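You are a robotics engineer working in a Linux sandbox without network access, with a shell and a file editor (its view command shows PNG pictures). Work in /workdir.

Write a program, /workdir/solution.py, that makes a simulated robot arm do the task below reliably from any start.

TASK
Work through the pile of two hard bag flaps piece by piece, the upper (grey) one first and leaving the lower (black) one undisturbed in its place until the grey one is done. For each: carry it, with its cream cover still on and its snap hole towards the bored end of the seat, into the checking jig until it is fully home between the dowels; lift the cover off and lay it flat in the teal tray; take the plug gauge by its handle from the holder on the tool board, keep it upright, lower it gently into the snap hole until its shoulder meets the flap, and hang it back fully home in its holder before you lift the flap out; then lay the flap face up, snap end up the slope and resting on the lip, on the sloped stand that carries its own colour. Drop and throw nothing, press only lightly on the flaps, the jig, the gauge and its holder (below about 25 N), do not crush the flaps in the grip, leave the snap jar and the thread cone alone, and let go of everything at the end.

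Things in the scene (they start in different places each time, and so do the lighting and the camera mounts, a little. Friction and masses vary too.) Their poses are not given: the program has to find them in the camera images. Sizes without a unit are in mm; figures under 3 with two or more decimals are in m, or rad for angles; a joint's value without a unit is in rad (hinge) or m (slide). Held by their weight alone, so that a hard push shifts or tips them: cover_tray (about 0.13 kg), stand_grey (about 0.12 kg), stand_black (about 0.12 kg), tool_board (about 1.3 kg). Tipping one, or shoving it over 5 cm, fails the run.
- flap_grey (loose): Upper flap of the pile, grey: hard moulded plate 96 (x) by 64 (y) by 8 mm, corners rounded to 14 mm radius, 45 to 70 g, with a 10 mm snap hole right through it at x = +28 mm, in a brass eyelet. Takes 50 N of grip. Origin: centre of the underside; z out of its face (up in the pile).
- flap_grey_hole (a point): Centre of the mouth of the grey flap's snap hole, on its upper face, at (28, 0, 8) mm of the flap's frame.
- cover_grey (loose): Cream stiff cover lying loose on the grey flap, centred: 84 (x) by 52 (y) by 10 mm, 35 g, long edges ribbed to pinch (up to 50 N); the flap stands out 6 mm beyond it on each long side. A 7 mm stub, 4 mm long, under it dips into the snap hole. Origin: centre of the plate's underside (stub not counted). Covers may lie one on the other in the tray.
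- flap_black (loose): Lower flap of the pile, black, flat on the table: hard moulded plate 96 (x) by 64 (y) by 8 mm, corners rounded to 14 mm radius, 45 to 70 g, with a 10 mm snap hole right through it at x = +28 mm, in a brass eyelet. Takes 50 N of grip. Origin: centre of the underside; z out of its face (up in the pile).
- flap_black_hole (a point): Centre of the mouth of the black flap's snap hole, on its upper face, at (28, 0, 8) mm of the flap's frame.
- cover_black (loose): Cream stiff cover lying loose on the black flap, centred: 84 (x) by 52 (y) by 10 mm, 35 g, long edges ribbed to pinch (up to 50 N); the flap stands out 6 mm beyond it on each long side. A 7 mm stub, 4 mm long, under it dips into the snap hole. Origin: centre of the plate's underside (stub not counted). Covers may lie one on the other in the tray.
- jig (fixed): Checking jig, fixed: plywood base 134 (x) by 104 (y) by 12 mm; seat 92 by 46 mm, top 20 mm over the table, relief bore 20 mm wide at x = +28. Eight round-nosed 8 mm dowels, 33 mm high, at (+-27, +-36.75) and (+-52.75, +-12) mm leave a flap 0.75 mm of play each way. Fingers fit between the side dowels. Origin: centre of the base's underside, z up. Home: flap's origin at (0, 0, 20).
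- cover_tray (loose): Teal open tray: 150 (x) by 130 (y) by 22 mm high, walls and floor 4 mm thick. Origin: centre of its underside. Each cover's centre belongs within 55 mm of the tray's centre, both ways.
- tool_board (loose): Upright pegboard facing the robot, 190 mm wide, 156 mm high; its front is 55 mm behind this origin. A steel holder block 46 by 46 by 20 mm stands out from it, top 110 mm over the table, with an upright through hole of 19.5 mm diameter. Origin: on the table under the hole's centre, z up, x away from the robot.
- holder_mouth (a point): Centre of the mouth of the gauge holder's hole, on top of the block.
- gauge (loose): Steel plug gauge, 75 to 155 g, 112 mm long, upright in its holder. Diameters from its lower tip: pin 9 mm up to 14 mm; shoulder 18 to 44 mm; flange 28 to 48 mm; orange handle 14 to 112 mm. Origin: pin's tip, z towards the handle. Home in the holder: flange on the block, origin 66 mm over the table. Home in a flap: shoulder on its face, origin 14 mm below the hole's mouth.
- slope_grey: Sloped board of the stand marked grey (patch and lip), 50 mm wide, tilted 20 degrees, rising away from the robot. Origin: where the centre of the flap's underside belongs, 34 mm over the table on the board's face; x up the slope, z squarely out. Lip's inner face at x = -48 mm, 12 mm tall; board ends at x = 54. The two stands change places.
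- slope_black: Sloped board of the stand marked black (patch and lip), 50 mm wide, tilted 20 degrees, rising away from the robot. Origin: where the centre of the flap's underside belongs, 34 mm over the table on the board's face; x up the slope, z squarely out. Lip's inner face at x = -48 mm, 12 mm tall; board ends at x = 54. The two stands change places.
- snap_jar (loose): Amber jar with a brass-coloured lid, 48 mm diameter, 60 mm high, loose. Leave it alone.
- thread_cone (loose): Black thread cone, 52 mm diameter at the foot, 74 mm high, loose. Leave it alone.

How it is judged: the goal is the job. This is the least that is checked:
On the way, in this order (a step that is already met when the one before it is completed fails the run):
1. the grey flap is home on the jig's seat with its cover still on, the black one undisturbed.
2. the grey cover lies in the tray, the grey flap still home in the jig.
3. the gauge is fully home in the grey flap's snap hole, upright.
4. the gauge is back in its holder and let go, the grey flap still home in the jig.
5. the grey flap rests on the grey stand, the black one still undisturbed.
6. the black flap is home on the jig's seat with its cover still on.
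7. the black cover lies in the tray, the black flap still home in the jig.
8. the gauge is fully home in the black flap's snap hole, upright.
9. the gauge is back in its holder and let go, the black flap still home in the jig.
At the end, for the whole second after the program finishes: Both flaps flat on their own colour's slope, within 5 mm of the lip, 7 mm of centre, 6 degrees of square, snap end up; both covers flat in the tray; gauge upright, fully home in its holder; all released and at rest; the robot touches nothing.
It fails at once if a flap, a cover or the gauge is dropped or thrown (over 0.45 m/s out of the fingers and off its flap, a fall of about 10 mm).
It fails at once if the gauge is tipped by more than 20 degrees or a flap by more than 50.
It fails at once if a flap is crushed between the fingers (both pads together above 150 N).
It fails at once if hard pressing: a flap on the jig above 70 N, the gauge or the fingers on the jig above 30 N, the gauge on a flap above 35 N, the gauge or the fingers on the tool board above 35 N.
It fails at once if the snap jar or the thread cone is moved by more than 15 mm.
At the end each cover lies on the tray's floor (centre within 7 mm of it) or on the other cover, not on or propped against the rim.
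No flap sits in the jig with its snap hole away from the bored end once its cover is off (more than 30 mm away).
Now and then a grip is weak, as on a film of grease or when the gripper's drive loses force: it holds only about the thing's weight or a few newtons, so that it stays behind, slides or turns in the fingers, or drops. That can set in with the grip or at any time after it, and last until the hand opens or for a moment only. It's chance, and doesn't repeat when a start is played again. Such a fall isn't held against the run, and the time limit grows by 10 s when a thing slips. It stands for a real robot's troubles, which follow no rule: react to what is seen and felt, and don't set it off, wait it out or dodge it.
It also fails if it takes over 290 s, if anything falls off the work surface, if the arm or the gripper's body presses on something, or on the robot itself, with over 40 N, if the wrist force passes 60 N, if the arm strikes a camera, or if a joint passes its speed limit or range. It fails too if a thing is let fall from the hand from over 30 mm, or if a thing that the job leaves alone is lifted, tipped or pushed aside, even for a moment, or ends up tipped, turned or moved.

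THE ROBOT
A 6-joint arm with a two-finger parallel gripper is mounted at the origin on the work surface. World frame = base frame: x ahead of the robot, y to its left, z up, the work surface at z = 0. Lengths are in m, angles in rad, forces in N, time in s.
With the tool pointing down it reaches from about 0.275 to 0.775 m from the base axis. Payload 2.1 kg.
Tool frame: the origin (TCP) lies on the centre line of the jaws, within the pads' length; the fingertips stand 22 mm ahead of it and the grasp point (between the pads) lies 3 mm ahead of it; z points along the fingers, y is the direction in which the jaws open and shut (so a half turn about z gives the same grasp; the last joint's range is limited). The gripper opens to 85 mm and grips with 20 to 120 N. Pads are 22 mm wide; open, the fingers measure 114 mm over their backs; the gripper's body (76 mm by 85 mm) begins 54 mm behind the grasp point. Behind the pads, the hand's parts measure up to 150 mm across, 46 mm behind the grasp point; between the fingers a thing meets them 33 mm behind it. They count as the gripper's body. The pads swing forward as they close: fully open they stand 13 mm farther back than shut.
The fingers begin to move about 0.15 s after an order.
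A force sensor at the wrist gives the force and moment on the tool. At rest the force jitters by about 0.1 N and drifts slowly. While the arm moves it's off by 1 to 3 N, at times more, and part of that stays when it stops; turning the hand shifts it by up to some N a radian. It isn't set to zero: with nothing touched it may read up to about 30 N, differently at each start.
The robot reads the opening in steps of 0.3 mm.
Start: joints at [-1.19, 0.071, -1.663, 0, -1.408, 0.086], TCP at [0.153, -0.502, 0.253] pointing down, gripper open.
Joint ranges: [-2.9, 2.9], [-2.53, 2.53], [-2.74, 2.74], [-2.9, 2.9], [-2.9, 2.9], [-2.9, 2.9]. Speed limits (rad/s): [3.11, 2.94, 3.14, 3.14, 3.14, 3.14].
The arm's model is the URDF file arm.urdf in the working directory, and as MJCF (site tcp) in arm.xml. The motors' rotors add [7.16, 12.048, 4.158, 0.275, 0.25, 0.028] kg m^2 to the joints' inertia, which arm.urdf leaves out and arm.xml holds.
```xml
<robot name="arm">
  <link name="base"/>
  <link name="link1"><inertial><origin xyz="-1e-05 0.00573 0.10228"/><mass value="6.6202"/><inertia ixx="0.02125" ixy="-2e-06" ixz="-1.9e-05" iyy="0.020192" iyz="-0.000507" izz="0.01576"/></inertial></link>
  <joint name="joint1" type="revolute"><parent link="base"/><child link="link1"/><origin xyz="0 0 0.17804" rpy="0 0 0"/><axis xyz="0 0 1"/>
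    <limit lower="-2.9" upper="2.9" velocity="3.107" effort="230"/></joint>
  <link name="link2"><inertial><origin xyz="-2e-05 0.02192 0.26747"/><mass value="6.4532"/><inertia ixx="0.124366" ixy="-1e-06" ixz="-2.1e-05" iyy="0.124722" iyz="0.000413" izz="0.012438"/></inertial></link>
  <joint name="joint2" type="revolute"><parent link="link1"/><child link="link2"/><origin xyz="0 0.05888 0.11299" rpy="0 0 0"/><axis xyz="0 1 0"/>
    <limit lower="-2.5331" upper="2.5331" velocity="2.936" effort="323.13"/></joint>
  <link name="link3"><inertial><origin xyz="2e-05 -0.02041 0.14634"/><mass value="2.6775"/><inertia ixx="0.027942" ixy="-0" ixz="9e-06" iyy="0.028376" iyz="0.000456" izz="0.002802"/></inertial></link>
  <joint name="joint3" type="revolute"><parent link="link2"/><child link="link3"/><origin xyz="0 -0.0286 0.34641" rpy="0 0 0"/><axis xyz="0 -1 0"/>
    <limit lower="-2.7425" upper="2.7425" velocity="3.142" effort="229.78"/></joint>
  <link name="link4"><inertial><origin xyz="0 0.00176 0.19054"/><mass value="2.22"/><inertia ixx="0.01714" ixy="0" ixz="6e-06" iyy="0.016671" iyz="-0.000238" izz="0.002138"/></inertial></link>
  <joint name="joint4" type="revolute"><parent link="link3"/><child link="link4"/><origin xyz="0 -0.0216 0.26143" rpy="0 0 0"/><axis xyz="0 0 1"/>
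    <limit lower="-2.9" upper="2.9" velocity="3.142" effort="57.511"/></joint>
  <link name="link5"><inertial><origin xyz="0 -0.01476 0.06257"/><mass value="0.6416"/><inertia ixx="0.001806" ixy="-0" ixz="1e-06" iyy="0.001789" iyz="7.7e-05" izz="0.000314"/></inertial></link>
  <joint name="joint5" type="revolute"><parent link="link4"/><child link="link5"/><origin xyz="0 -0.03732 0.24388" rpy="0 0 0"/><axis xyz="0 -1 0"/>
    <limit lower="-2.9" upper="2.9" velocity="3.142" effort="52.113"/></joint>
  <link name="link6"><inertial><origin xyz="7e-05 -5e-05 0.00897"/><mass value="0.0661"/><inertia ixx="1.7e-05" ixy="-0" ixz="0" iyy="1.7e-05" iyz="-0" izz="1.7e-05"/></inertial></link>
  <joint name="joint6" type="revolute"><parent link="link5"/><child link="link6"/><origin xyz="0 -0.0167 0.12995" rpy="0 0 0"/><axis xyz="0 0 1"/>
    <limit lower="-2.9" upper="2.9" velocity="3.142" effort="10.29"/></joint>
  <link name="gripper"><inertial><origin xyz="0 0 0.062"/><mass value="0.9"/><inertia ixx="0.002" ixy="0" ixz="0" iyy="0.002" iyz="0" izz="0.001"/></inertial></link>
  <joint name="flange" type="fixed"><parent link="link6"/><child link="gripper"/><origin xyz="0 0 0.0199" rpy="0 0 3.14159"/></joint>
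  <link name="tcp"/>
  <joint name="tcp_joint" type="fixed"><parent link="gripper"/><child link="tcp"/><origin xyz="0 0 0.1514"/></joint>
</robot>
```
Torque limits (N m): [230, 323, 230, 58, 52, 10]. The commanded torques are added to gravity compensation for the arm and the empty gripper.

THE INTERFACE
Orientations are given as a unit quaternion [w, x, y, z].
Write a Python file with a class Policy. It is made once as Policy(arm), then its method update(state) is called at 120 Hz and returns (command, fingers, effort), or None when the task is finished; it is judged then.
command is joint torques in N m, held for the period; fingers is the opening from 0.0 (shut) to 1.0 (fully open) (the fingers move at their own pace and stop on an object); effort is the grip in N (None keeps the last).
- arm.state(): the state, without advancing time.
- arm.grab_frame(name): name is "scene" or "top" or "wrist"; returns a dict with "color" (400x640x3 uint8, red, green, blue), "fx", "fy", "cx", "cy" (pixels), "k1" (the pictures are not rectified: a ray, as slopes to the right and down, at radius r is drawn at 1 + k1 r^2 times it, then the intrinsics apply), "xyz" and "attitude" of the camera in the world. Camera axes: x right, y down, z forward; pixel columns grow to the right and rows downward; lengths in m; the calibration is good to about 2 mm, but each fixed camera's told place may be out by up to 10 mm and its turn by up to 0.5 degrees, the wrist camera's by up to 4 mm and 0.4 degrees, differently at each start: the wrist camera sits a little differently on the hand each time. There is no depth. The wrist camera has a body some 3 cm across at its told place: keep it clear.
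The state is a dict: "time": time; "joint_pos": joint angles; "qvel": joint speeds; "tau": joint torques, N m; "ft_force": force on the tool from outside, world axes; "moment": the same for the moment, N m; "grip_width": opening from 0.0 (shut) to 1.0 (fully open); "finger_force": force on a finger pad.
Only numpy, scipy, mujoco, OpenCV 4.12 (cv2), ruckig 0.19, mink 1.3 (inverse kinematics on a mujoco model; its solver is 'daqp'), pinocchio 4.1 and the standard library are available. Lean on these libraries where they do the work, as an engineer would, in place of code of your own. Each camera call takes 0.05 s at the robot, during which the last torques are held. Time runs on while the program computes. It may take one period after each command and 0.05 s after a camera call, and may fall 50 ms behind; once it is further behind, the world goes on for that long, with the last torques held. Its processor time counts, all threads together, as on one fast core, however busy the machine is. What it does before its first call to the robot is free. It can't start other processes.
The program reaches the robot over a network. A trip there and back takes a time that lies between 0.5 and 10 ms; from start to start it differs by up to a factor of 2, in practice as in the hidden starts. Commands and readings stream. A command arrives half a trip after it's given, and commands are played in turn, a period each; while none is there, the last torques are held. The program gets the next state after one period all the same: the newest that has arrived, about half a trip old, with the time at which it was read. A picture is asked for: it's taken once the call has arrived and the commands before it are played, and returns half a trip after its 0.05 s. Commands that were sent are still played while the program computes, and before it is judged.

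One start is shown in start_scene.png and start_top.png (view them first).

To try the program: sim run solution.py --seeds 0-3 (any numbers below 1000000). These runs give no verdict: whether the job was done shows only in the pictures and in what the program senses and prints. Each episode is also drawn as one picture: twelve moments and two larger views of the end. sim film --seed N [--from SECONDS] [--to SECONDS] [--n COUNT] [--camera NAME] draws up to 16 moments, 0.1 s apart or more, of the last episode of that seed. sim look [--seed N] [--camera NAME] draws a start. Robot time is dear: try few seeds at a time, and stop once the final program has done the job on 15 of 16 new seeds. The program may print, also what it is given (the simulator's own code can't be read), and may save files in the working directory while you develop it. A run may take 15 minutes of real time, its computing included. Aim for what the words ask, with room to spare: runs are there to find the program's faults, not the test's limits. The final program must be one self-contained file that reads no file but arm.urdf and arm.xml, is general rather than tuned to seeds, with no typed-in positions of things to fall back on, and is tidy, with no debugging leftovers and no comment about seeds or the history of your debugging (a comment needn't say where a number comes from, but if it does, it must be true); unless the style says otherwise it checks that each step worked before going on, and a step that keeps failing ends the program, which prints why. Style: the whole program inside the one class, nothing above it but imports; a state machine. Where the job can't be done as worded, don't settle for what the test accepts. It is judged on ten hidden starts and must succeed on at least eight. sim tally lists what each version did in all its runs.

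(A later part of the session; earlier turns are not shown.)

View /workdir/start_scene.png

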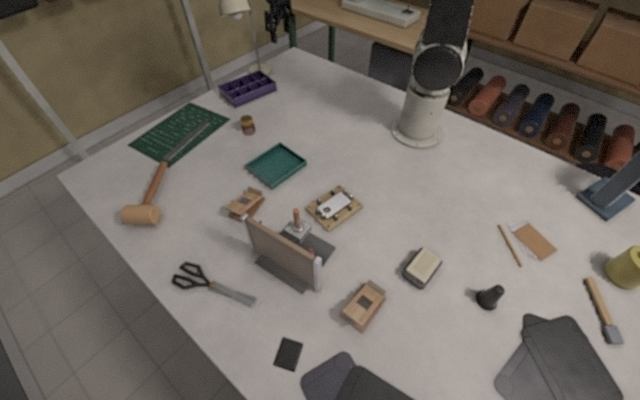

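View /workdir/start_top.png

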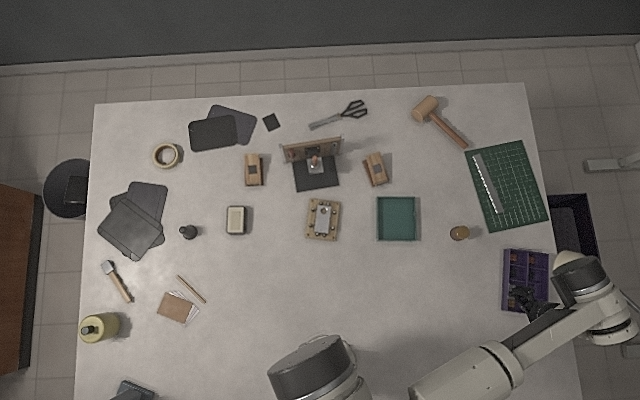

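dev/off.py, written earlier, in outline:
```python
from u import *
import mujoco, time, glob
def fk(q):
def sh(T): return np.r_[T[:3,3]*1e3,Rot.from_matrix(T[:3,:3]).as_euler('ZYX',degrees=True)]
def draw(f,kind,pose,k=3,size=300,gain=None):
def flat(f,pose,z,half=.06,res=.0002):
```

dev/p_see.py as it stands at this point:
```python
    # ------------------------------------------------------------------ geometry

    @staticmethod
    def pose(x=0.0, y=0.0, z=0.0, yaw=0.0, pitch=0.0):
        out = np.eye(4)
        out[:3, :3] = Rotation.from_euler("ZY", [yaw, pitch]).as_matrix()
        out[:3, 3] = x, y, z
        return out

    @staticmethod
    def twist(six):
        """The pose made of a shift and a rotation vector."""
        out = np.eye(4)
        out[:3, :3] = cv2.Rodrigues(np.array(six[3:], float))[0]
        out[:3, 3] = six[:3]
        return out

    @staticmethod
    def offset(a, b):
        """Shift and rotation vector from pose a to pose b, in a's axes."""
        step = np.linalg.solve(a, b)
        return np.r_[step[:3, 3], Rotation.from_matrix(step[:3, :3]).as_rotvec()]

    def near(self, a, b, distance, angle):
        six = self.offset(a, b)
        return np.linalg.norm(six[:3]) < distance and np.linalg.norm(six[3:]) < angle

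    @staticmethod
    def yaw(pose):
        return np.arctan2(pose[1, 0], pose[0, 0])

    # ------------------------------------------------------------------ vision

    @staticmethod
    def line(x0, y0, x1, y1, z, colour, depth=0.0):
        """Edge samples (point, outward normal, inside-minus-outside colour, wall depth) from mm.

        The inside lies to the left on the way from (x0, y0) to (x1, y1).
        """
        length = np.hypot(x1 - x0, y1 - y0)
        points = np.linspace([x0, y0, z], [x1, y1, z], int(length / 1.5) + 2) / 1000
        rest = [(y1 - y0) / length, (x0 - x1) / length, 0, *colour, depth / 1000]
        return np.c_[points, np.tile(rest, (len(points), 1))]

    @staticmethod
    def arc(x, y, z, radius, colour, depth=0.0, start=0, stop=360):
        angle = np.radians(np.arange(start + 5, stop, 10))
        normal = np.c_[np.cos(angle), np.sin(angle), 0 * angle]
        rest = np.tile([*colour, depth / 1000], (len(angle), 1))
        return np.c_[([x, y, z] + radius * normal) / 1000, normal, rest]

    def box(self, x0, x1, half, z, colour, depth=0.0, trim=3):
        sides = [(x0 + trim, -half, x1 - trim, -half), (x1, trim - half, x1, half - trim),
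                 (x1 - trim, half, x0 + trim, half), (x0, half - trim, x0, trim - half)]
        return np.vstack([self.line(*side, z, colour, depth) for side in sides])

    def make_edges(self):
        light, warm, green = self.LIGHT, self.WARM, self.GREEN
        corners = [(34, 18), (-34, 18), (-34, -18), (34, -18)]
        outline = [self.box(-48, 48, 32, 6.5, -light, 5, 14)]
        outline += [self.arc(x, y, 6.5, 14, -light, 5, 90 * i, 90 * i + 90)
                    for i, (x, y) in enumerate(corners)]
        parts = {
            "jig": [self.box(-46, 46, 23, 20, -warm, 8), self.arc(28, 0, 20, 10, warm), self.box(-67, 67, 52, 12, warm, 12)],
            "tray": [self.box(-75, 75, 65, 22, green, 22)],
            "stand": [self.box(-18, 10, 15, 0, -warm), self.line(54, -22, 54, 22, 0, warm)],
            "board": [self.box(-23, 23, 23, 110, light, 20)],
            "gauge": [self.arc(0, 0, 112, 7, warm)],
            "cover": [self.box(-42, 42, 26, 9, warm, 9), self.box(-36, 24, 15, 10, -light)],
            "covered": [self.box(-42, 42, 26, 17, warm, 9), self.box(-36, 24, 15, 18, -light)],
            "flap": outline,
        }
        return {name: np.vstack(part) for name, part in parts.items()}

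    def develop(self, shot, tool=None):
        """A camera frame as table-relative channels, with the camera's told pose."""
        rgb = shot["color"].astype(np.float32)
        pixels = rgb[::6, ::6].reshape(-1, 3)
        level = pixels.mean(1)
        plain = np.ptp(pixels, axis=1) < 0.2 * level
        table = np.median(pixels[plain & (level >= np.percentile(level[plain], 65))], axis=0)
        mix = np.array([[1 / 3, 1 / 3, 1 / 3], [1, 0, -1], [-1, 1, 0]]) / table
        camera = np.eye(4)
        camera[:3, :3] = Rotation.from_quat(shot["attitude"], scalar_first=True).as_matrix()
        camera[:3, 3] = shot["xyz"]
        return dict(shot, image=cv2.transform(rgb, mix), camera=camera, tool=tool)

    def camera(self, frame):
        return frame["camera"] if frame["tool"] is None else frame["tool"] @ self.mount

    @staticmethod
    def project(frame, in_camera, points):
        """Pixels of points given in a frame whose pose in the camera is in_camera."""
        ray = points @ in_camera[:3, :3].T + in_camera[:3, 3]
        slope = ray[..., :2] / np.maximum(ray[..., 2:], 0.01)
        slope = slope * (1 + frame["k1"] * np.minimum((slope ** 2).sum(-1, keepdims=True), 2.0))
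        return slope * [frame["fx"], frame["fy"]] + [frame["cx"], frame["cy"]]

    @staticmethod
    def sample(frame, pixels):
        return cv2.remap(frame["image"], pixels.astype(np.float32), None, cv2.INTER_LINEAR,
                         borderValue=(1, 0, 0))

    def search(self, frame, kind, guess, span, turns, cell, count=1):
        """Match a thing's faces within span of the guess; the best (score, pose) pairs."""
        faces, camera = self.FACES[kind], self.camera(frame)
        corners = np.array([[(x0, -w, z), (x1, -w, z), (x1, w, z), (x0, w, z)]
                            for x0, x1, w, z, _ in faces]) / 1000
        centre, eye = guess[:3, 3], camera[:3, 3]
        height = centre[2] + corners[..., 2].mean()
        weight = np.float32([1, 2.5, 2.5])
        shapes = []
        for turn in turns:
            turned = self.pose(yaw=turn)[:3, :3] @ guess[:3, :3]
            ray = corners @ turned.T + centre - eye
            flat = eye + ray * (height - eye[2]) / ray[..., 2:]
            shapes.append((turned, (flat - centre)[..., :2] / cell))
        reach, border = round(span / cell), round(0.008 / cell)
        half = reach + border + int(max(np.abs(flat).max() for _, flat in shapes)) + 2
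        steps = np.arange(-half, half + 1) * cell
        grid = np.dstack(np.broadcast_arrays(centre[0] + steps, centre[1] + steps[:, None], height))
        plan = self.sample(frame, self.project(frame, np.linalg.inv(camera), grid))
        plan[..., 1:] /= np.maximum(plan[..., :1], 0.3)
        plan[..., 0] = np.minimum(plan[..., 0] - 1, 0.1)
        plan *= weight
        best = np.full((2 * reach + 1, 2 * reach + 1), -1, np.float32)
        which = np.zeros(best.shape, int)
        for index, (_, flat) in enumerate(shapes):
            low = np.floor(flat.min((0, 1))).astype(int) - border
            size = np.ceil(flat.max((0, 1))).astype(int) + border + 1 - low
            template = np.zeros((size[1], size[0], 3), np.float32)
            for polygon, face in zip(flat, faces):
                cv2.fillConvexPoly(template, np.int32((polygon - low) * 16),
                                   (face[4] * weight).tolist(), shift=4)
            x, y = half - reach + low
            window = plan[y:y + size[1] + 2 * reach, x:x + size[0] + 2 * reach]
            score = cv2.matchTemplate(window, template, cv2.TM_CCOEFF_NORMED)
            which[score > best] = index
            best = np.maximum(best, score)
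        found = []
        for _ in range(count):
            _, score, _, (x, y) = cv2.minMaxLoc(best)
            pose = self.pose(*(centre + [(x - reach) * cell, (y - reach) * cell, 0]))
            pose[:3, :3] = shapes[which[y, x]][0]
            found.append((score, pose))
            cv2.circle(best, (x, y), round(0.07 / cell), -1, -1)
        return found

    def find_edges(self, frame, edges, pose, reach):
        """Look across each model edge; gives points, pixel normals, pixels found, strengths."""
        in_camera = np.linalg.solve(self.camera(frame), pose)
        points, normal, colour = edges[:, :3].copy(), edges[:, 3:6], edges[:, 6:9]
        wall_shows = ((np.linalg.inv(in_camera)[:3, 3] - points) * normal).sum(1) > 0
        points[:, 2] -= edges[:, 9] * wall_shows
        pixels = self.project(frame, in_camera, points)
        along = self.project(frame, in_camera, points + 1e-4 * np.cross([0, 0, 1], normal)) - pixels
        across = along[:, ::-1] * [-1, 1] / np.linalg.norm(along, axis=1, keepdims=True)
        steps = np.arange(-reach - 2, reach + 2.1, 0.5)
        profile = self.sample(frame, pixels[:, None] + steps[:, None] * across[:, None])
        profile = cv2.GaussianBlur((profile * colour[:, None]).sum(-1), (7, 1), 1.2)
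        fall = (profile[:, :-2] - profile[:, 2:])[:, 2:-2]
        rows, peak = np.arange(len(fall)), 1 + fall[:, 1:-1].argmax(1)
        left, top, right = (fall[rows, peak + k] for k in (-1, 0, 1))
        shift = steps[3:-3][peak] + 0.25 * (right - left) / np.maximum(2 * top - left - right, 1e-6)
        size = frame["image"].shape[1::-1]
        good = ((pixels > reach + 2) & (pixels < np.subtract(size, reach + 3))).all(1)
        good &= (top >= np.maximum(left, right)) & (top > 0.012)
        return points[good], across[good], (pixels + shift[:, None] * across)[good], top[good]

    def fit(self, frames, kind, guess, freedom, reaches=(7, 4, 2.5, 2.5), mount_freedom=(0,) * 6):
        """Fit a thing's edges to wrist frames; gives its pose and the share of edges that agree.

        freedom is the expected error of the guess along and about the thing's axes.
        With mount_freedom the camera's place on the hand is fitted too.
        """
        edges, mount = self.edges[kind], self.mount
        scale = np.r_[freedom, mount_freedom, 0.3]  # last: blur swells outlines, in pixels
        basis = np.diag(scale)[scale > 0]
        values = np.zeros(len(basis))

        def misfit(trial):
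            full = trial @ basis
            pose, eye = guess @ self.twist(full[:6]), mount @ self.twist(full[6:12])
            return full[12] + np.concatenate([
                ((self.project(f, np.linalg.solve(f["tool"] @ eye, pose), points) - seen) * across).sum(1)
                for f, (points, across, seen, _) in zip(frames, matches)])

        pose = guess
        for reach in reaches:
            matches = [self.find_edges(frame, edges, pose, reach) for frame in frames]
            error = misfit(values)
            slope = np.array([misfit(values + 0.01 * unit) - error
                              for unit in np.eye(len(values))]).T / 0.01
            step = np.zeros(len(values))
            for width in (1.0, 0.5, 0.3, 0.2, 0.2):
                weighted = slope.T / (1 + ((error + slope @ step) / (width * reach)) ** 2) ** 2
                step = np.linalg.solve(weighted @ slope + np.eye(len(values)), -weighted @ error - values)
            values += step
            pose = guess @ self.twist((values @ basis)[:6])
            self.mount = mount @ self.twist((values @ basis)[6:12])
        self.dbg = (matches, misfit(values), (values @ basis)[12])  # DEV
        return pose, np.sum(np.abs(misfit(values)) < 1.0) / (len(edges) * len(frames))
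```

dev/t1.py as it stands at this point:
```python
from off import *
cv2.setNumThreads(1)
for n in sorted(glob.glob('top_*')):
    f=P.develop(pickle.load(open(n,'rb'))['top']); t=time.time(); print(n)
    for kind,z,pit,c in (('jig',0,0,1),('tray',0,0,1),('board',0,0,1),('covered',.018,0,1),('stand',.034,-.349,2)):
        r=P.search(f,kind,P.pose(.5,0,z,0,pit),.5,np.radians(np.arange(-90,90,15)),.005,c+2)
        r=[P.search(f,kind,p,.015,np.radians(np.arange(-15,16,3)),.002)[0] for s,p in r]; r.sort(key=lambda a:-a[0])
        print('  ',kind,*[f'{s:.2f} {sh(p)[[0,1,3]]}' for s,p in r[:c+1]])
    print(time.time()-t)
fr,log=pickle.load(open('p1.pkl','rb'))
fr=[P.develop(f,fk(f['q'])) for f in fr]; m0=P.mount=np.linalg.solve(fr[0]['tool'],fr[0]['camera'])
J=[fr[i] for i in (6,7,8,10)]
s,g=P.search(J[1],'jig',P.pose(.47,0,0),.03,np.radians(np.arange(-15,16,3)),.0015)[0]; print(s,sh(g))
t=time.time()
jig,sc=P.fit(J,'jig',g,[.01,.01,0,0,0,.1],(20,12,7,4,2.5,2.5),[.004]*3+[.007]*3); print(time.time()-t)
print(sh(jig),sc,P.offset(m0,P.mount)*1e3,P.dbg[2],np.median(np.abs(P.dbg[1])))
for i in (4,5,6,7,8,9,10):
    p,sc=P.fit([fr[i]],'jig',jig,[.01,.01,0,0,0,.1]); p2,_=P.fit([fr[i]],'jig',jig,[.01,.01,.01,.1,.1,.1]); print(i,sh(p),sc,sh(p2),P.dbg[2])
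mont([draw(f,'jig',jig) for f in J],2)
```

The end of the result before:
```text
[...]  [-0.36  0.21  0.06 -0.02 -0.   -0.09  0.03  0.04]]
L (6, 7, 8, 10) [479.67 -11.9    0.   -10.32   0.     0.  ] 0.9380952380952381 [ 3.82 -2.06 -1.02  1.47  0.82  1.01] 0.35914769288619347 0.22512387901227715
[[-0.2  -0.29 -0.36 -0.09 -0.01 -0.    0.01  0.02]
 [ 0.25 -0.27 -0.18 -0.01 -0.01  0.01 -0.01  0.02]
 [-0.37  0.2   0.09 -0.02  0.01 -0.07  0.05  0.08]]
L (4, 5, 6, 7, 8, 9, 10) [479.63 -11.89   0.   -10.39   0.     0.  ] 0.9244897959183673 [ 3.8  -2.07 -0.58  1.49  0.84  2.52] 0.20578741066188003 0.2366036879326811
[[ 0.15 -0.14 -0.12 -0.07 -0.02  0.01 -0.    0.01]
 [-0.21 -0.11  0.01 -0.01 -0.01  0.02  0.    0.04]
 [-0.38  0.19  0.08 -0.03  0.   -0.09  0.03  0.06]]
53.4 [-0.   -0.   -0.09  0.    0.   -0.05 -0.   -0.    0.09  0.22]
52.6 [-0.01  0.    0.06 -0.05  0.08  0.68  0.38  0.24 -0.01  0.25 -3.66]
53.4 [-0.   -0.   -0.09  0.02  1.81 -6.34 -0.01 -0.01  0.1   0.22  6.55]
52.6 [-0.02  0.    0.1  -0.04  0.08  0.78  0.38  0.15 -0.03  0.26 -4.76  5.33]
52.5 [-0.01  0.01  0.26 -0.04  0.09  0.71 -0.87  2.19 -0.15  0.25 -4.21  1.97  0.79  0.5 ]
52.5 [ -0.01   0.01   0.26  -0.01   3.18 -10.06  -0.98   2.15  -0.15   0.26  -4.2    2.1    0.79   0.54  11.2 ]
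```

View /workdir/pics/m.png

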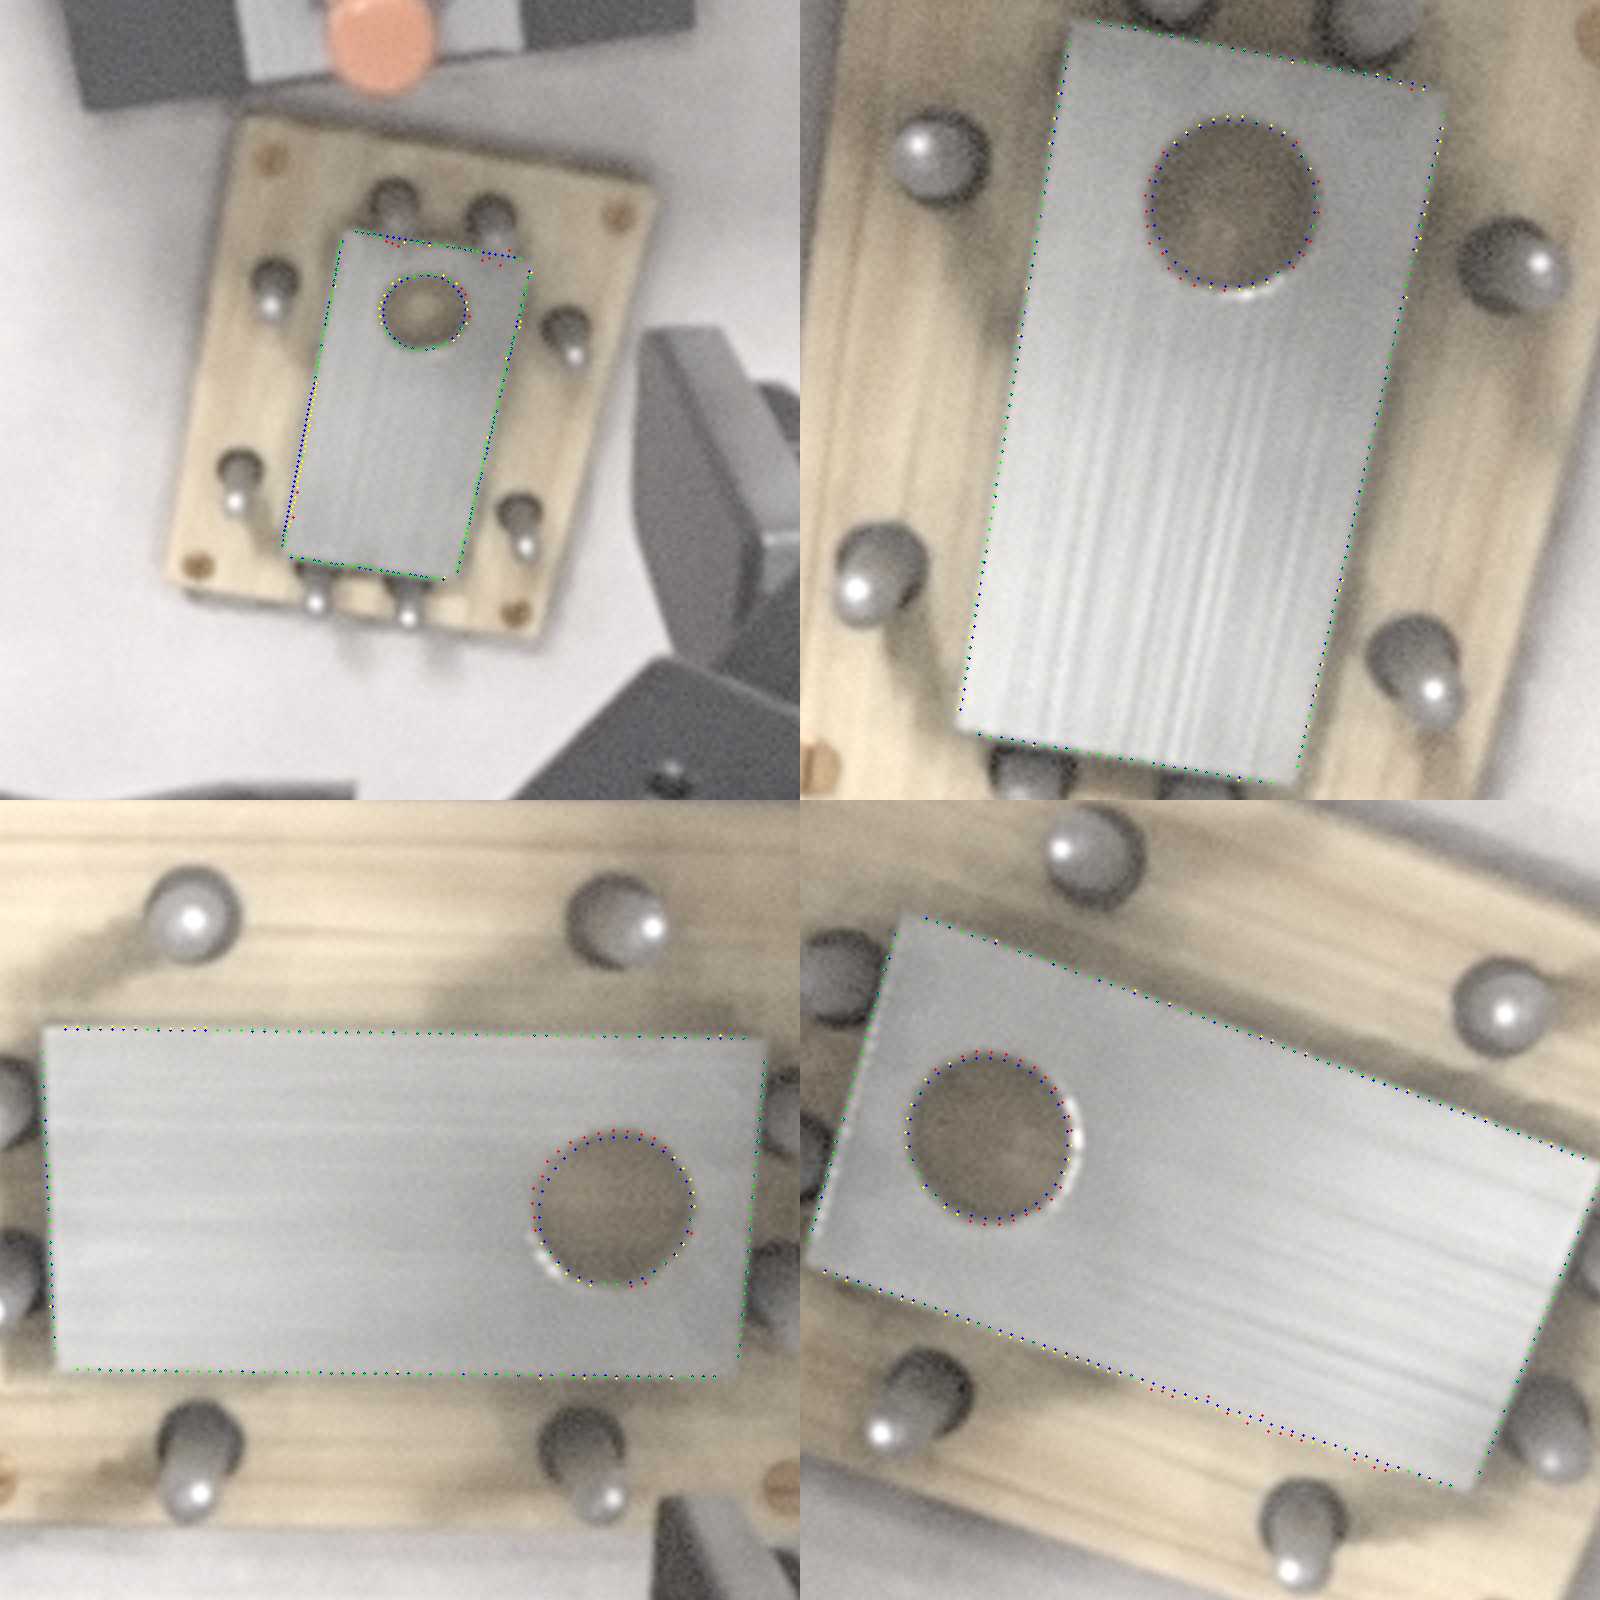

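```bash
cd /workdir/dev; python3 - <<'E'
s=open('p_see.py').read()
s=s.replace('''[self.box(-46, 46, 23, 20, -warm, 8), self.arc(28, 0, 20, 10, warm), self.box(-67, 67, 52, 12, warm, 12)]''','''[self.box(-46, 46, 23, 20, light - warm), self.arc(28, 0, 20, 10.3, warm - light)]''')
s=s.replace("        plan[..., 1:] /= np.maximum(plan[..., :1], 0.3)\n","")
s=s.replace("np.float32([1, 2.5, 2.5])","np.float32([1, 4, 4])")
s=s.replace("""            score = cv2.matchTemplate(window, template, cv2.TM_CCOEFF_NORMED)
""","""            template = cv2.GaussianBlur(template, (0, 0), blur)
            score = 1 - cv2.matchTemplate(window, template, cv2.TM_SQDIFF_NORMED)
""")
s=s.replace("        shapes = []\n","        blur = np.linalg.norm(centre - eye) / frame[\"fx\"] / cell\n        shapes = []\n")
open('p_see.py','w').write(s)
E
cat > p_shapes.py <<'E'
    # Picture channels, all relative to the table: brightness, red minus blue, green minus red.
    LIGHT, WARM, GREEN = np.eye(3)

    # How things look from above: faces (x0, x1, half width, z in mm; colour less the table's).
    CREAM, DARK, ORANGE = (0.0, 0.18, -0.03), (-0.65, 0.0, 0.0), (-0.25, 0.35, -0.25)
    FACES = {
        "jig": [(-67, 67, 52, 12, (-0.2, 0.27, -0.08)), (-56, 56, 16, 20, (-0.5, 0.1, -0.03)),
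                (-46, 46, 23, 20, (-0.2, 0.0, 0.0)), (19, 37, 9, 20, (-0.5, 0.15, -0.05))],
        "tray": [(-75, 75, 65, 0, (-0.55, -0.2, 0.25)), (-75, 75, 65, 22, (-0.55, -0.2, 0.25))],
        "stand": [(-57, 54, 27, 0, (-0.25, 0.35, -0.19)), (-18, 10, 15, 0, (-0.55, 0.0, 0.0))],
        "board": [(-68, 55, 72, 8, (-0.75, 0.0, 0.0)), (55, 65, 95, 156, (-0.3, 0.22, -0.12)),
                  (-23, 23, 23, 110, (-0.35, 0.0, 0.0)), (-7, 7, 7, 145, ORANGE), (-7, 7, 7, 178, ORANGE)],
        "covered": [(-48, 48, 24, 8, DARK), (-40, 40, 32, 8, DARK), (-42, 42, 26, 18, CREAM)],
        "cover": [(-42, 42, 26, 10, CREAM)],
        "flap": [(-48, 48, 24, 8, DARK), (-40, 40, 32, 8, DARK), (21, 35, 7, 8, (-0.4, 0.25, -0.1))],
    }

E
cat > t1.py <<'E'
from off import *
cv2.setNumThreads(1)
for kind,z,pit,c in (('jig',0,0,1),('tray',0,0,1),('board',0,0,1),('covered',.018,0,1),('stand',.034,-.349,2)):
    for n in sorted(glob.glob('top_*')):
        f=P.develop(pickle.load(open(n,'rb'))['top']); t=time.time()
        r0=P.search(f,kind,P.pose(.5,0,z,0,pit),.5,np.radians(np.arange(-90,90,15)),.005,c+2)
        r=[P.search(f,kind,p,.015,np.radians(np.arange(-15,16,3)),.002)[0] for s,p in r0]; r.sort(key=lambda a:-a[0])
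        print('  ',kind,np.array([s for s,p in r0]),*[f'{s:.2f} {sh(p)[[0,1,3]]}' for s,p in r[:c+1]])
fr,log=pickle.load(open('p1.pkl','rb'))
fr=[P.develop(f,fk(f['q'])) for f in fr]; m0=P.mount=np.linalg.solve(fr[0]['tool'],fr[0]['camera'])
J=[fr[i] for i in (4,5,6,7,8,10)]
jig,sc=P.fit(J,'jig',P.pose(.4775,-.0095,0,-.17),[.01,.01,0,0,0,.1],(20,12,7,4,2.5,2.5),[.004]*3+[.007]*3)
ims=[];fl=[]
for i,kind,g,z in ((0,'tray',P.pose(.45,-.25,0,.2),.022),(2,'stand',P.pose(.63,-.18,.034,0,-.349),0),(15,'stand',P.pose(.62,.235,.034,0,-.349),0),(4,'board',P.pose(.61,0,0,.1),.11),(5,'board',P.pose(.61,0,0,.1),.11),(11,'covered',P.pose(.46,.29,.018,.3),.018),(12,'covered',P.pose(.46,.29,.018,.3),.018)):
    s,g=P.search(fr[i],kind,g,.03,np.radians(np.arange(-15,16,3)),.0015)[0]
    fre=[.005,.005,0,0,0,.1]
    p,sc=P.fit([fr[i]],kind,g,fre if kind!='stand' else [.005,.005,.001,0,0,.1]); print(i,kind,round(s,2),sh(g),sh(p),sc,P.dbg[2]); ims.append(draw(fr[i],kind,p,3,200)); fl.append(flat(fr[i],p,z))
    if kind=='board':
        p,sc=P.fit([fr[i]],'gauge',p@P.pose(z=.066),fre); print(sh(p),sc,P.dbg[2]); ims.append(draw(fr[i],'gauge',p,6,100))
mont(ims,3); mont([fl[i] for i in (1,2,3,5)],2,'m2')
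E
python3 t1.py
```

View /workdir/pics/m.png

View /workdir/pics/m2.png

```text
   jig [0.74 0.21 0.15] 0.77 [460.  -2.  15.] 0.28 [ 835. -442.   66.]
   jig [0.38 0.2  0.15] 0.46 [470.   3.  -9.] 0.25 [224. 478. -27.]
   jig [0.63 0.22 0.13] 0.67 [472.  28.  12.] 0.29 [ 818. -442.   66.]
   jig [0.63 0.23 0.14] 0.69 [443. -22.   6.] 0.31 [ 822. -440.   66.]
   jig [0.61 0.2  0.17] 0.70 [485.  23.   0.] 0.28 [ 825. -445.   60.]
   jig [0.73 0.27 0.17] 0.76 [483.  -3.  12.] 0.35 [ 845. -447.   60.]
   jig [0.61 0.26 0.16] 0.66 [492.  32.  -6.] 0.33 [ 840. -442.   60.]
   jig [0.64 0.23 0.13] 0.68 [448.  15.  12.] 0.30 [ 837. -443.   66.]
   jig [0.59 0.2  0.12] 0.65 [470.   8.  -6.] 0.28 [ 837. -448.   66.]
   jig [0.37 0.16 0.1 ] 0.42 [450.  13.  -6.] 0.24 [ 832. -452.   60.]
   jig [0.56 0.24 0.2 ] 0.58 [458.   0.   3.] 0.38 [1004.  516.    0.]
   jig [0.52 0.25 0.16] 0.56 [477.  20. -12.] 0.32 [ 827. -441.   66.]
   tray [0.64 0.   0.  ] 0.68 [ 480. -245.   -9.] 0.00 [ -16. -516. -105.]
   tray [0.66 0.04 0.  ] 0.70 [ 452. -253.    9.] 0.24 [ 396. -256.    0.]
   tray [0.67 0.   0.  ] 0.70 [ 477. -268.    6.] 0.21 [ 421. -269.    0.]
   tray [0.68 0.05 0.  ] 0.70 [ 455. -233.   15.] 0.23 [ 401. -238.    0.]
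   tray [0.67 0.04 0.  ] 0.69 [ 460. -240.    0.] 0.23 [ 406. -241.    0.]
   tray [0.65 0.   0.  ] 0.68 [ 484. -258.   -6.] 0.00 [ -16. -516. -105.]
   tray [0.73 0.05 0.02] 0.76 [ 484. -260.   -6.] 0.30 [ 534. -264.    0.]
   tray [0.73 0.04 0.03] 0.74 [ 472. -263.  -15.] 0.25 [ 524. -272.    0.]
   tray [0.73 0.11 0.03] 0.75 [ 475. -248.  -18.] 0.28 [ 421. -243.    0.]
   tray [0.68 0.03 0.03] 0.70 [ 470. -252.   15.] 0.26 [ 471. -304.  -90.]
   tray [0.31 0.   0.  ] 0.34 [ 474. -250.    0.] 0.00 [ -16. -516. -105.]
   tray [0.56 0.   0.  ] 0.60 [ 475. -272.   -9.] 0.00 [ -16. -516. -105.]
   board [0.51 0.4  0.36] 0.43 [613.   5.  -6.] 0.36 [801. 296. -90.]
   board [0.44 0.31 0.3 ] 0.39 [608.  13.   6.] 0.34 [ 59.   8. -90.]
   board [0.56 0.35 0.27] 0.41 [628.   7.   0.] 0.32 [801. 286. -90.]
   board [0.56 0.37 0.29] 0.42 [603.   2.   0.] 0.37 [ 39.   2. -90.]
   board [0.49 0.38 0.34] 0.34 [615.  17.   3.] 0.32 [ 54. -16. -90.]
   board [0.58 0.4  0.35] 0.42 [637.  20.  -3.] 0.39 [ 54. -21. -90.]
   board [0.47 0.28 0.27] 0.36 [643.  25.   6.] 0.30 [ 44. 108.  12.]
   board [0.59 0.33 0.3 ] 0.47 [620.   9.   3.] 0.33 [ 54.   5. -90.]
   board [0.53 0.38 0.33] 0.44 [640. -17.   9.] 0.32 [ 44. -19. -90.]
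   board [0.55 0.32 0.28] 0.48 [617. -12.  -6.] 0.37 [ 19. -64. -90.]
   board [0.58 0.45 0.38] 0.47 [633.  19.   0.] 0.44 [ 24. -36. -90.]
   board [0.6  0.34 0.28] 0.46 [633. -10.   0.] 0.28 [806. 296. -93.]
   covered [0.52 0.44 0.36] 0.54 [468. 270.  -9.] 0.49 [202. 468.  72.]
   covered [0.58 0.32 0.32] 0.64 [457. 288.  18.] 0.32 [605. 233.   0.]
   covered [0.53 0.4  0.33] 0.51 [202. 472.  69.] 0.46 [485.  68.  -3.]
   covered [0.32 0.31 0.3 ] 0.42 [435. 248. -15.] 0.38 [458.  19.   0.]
   covered [0.36 0.36 0.32] 0.46 [480. 265.  -3.] 0.31 [ 642. -205.   -3.]
   covered [0.56 0.44 0.36] 0.65 [463. 240. -15.] 0.51 [497.  40.  -3.]
   covered [0.4  0.36 0.35] 0.47 [467.  73.   0.] 0.38 [ 450. -458.  -87.]
   covered [0.37 0.36 0.35] 0.41 [688. 198. -90.] 0.38 [ 438. -412.  -87.]
   covered [0.48 0.41 0.34] 0.45 [205. 467.  75.] 0.40 [ 683. -198.  -90.]
   covered [0.34 0.34 0.32] 0.37 [680. 188. -90.] 0.33 [ 660. -215.  -90.]
   covered [0.45 0.42 0.42] 0.58 [448. 262. -15.] 0.43 [ 681. -193.  -90.]
   covered [0.47 0.43 0.38] 0.45 [666. 212. -93.] 0.44 [207. 473.  69.]
   stand [0.65 0.6  0.53 0.43] 0.70 [642. 202. -15.] 0.61 [ 625. -215.    3.] 0.48 [202. 467.  63.]
   stand [0.7  0.7  0.64 0.38] 0.73 [620. 233.   0.] 0.71 [ 635. -175.    0.] 0.59 [198. 483.  63.]
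   stand [0.62 0.52 0.49 0.39] 0.64 [628. 192.   9.] 0.54 [ 645. -197.    3.] 0.44 [203. 471.  63.]
   stand [0.72 0.66 0.57 0.42] 0.74 [642. 190.   0.] 0.63 [193. 468.  63.] 0.60 [ 615. -188.  -12.]
   stand [0.65 0.63 0.56 0.43] 0.67 [652. 180. -12.] 0.61 [208. 468.  63.] 0.56 [ 637. -205.    0.]
   stand [0.73 0.66 0.6  0.46] 0.79 [637. 190.  -9.] 0.63 [ 655. -185.   15.] 0.61 [215. 475.  63.]
   stand [0.72 0.65 0.63 0.47] 0.74 [667. 192.   9.] 0.67 [ 650. -190.  -18.] 0.59 [218. 476.  63.]
   stand [0.68 0.67 0.6  0.42] 0.71 [655. 207. -12.] 0.63 [215. 475.  63.] 0.62 [ 633. -192.    3.]
   stand [0.69 0.59 0.57 0.45] 0.71 [627. 207.  -3.] 0.62 [ 648. -192.    3.] 0.53 [207. 467.  60.]
   stand [0.64 0.63 0.51 0.39] 0.69 [647. 195. -12.] 0.58 [208. 468.  60.] 0.53 [ 628. -215.    3.]
   stand [0.61 0.58 0.56 0.37] 0.59 [ 648. -190.    3.] 0.58 [638. 190.   3.] 0.58 [200. 463.  60.]
   stand [0.7  0.65 0.54 0.44] 0.72 [635. 210.  -3.] 0.66 [ 652. -200.  -15.] 0.51 [208. 473.  60.]
0 tray 0.62 [ 460.5  -268.      0.      8.46    0.      0.  ] [ 460.75 -267.55    0.      8.64    0.      0.  ] 0.9835164835164835 -0.5761681022113008
2 stand 0.68 [ 643.5 -192.    34.     0.   -20.     0. ] [ 643.34 -193.93   33.07    1.06  -19.99   -0.36] 0.6868686868686869 -0.22514285871850787
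15 stand 0.65 [626.  224.5  34.    0.  -20.    0. ] [627.13 223.74  33.61  -0.44 -20.     0.15] 0.6767676767676768 -0.17617667902041959
4 board 0.64 [620.5    0.     0.     8.73   0.     0.  ] [616.11  -1.06   0.     8.01   0.     0.  ] 0.8125 0.4930394987614021
[619.18  -0.39  66.     8.01   0.     0.  ] 0.9444444444444444 -0.1857794317058838
5 board 0.46 [620.5    1.5    0.     8.73   0.     0.  ] [619.17  -3.4    0.     7.86   0.     0.  ] 0.7142857142857143 -0.19313189291592384
[618.89  -0.08  66.     7.87   0.     0.  ] 0.9722222222222222 -0.13561028586592744
11 covered 0.56 [466.   276.5   18.    20.19   0.     0.  ] [466.42 277.39  18.    18.14   0.     0.  ] 0.6795774647887324 0.3017215333940105
12 covered 0.55 [466.   278.    18.    17.19   0.     0.  ] [466.33 277.27  18.    18.22   0.     0.  ] 0.6549295774647887 0.18986480007878576
```

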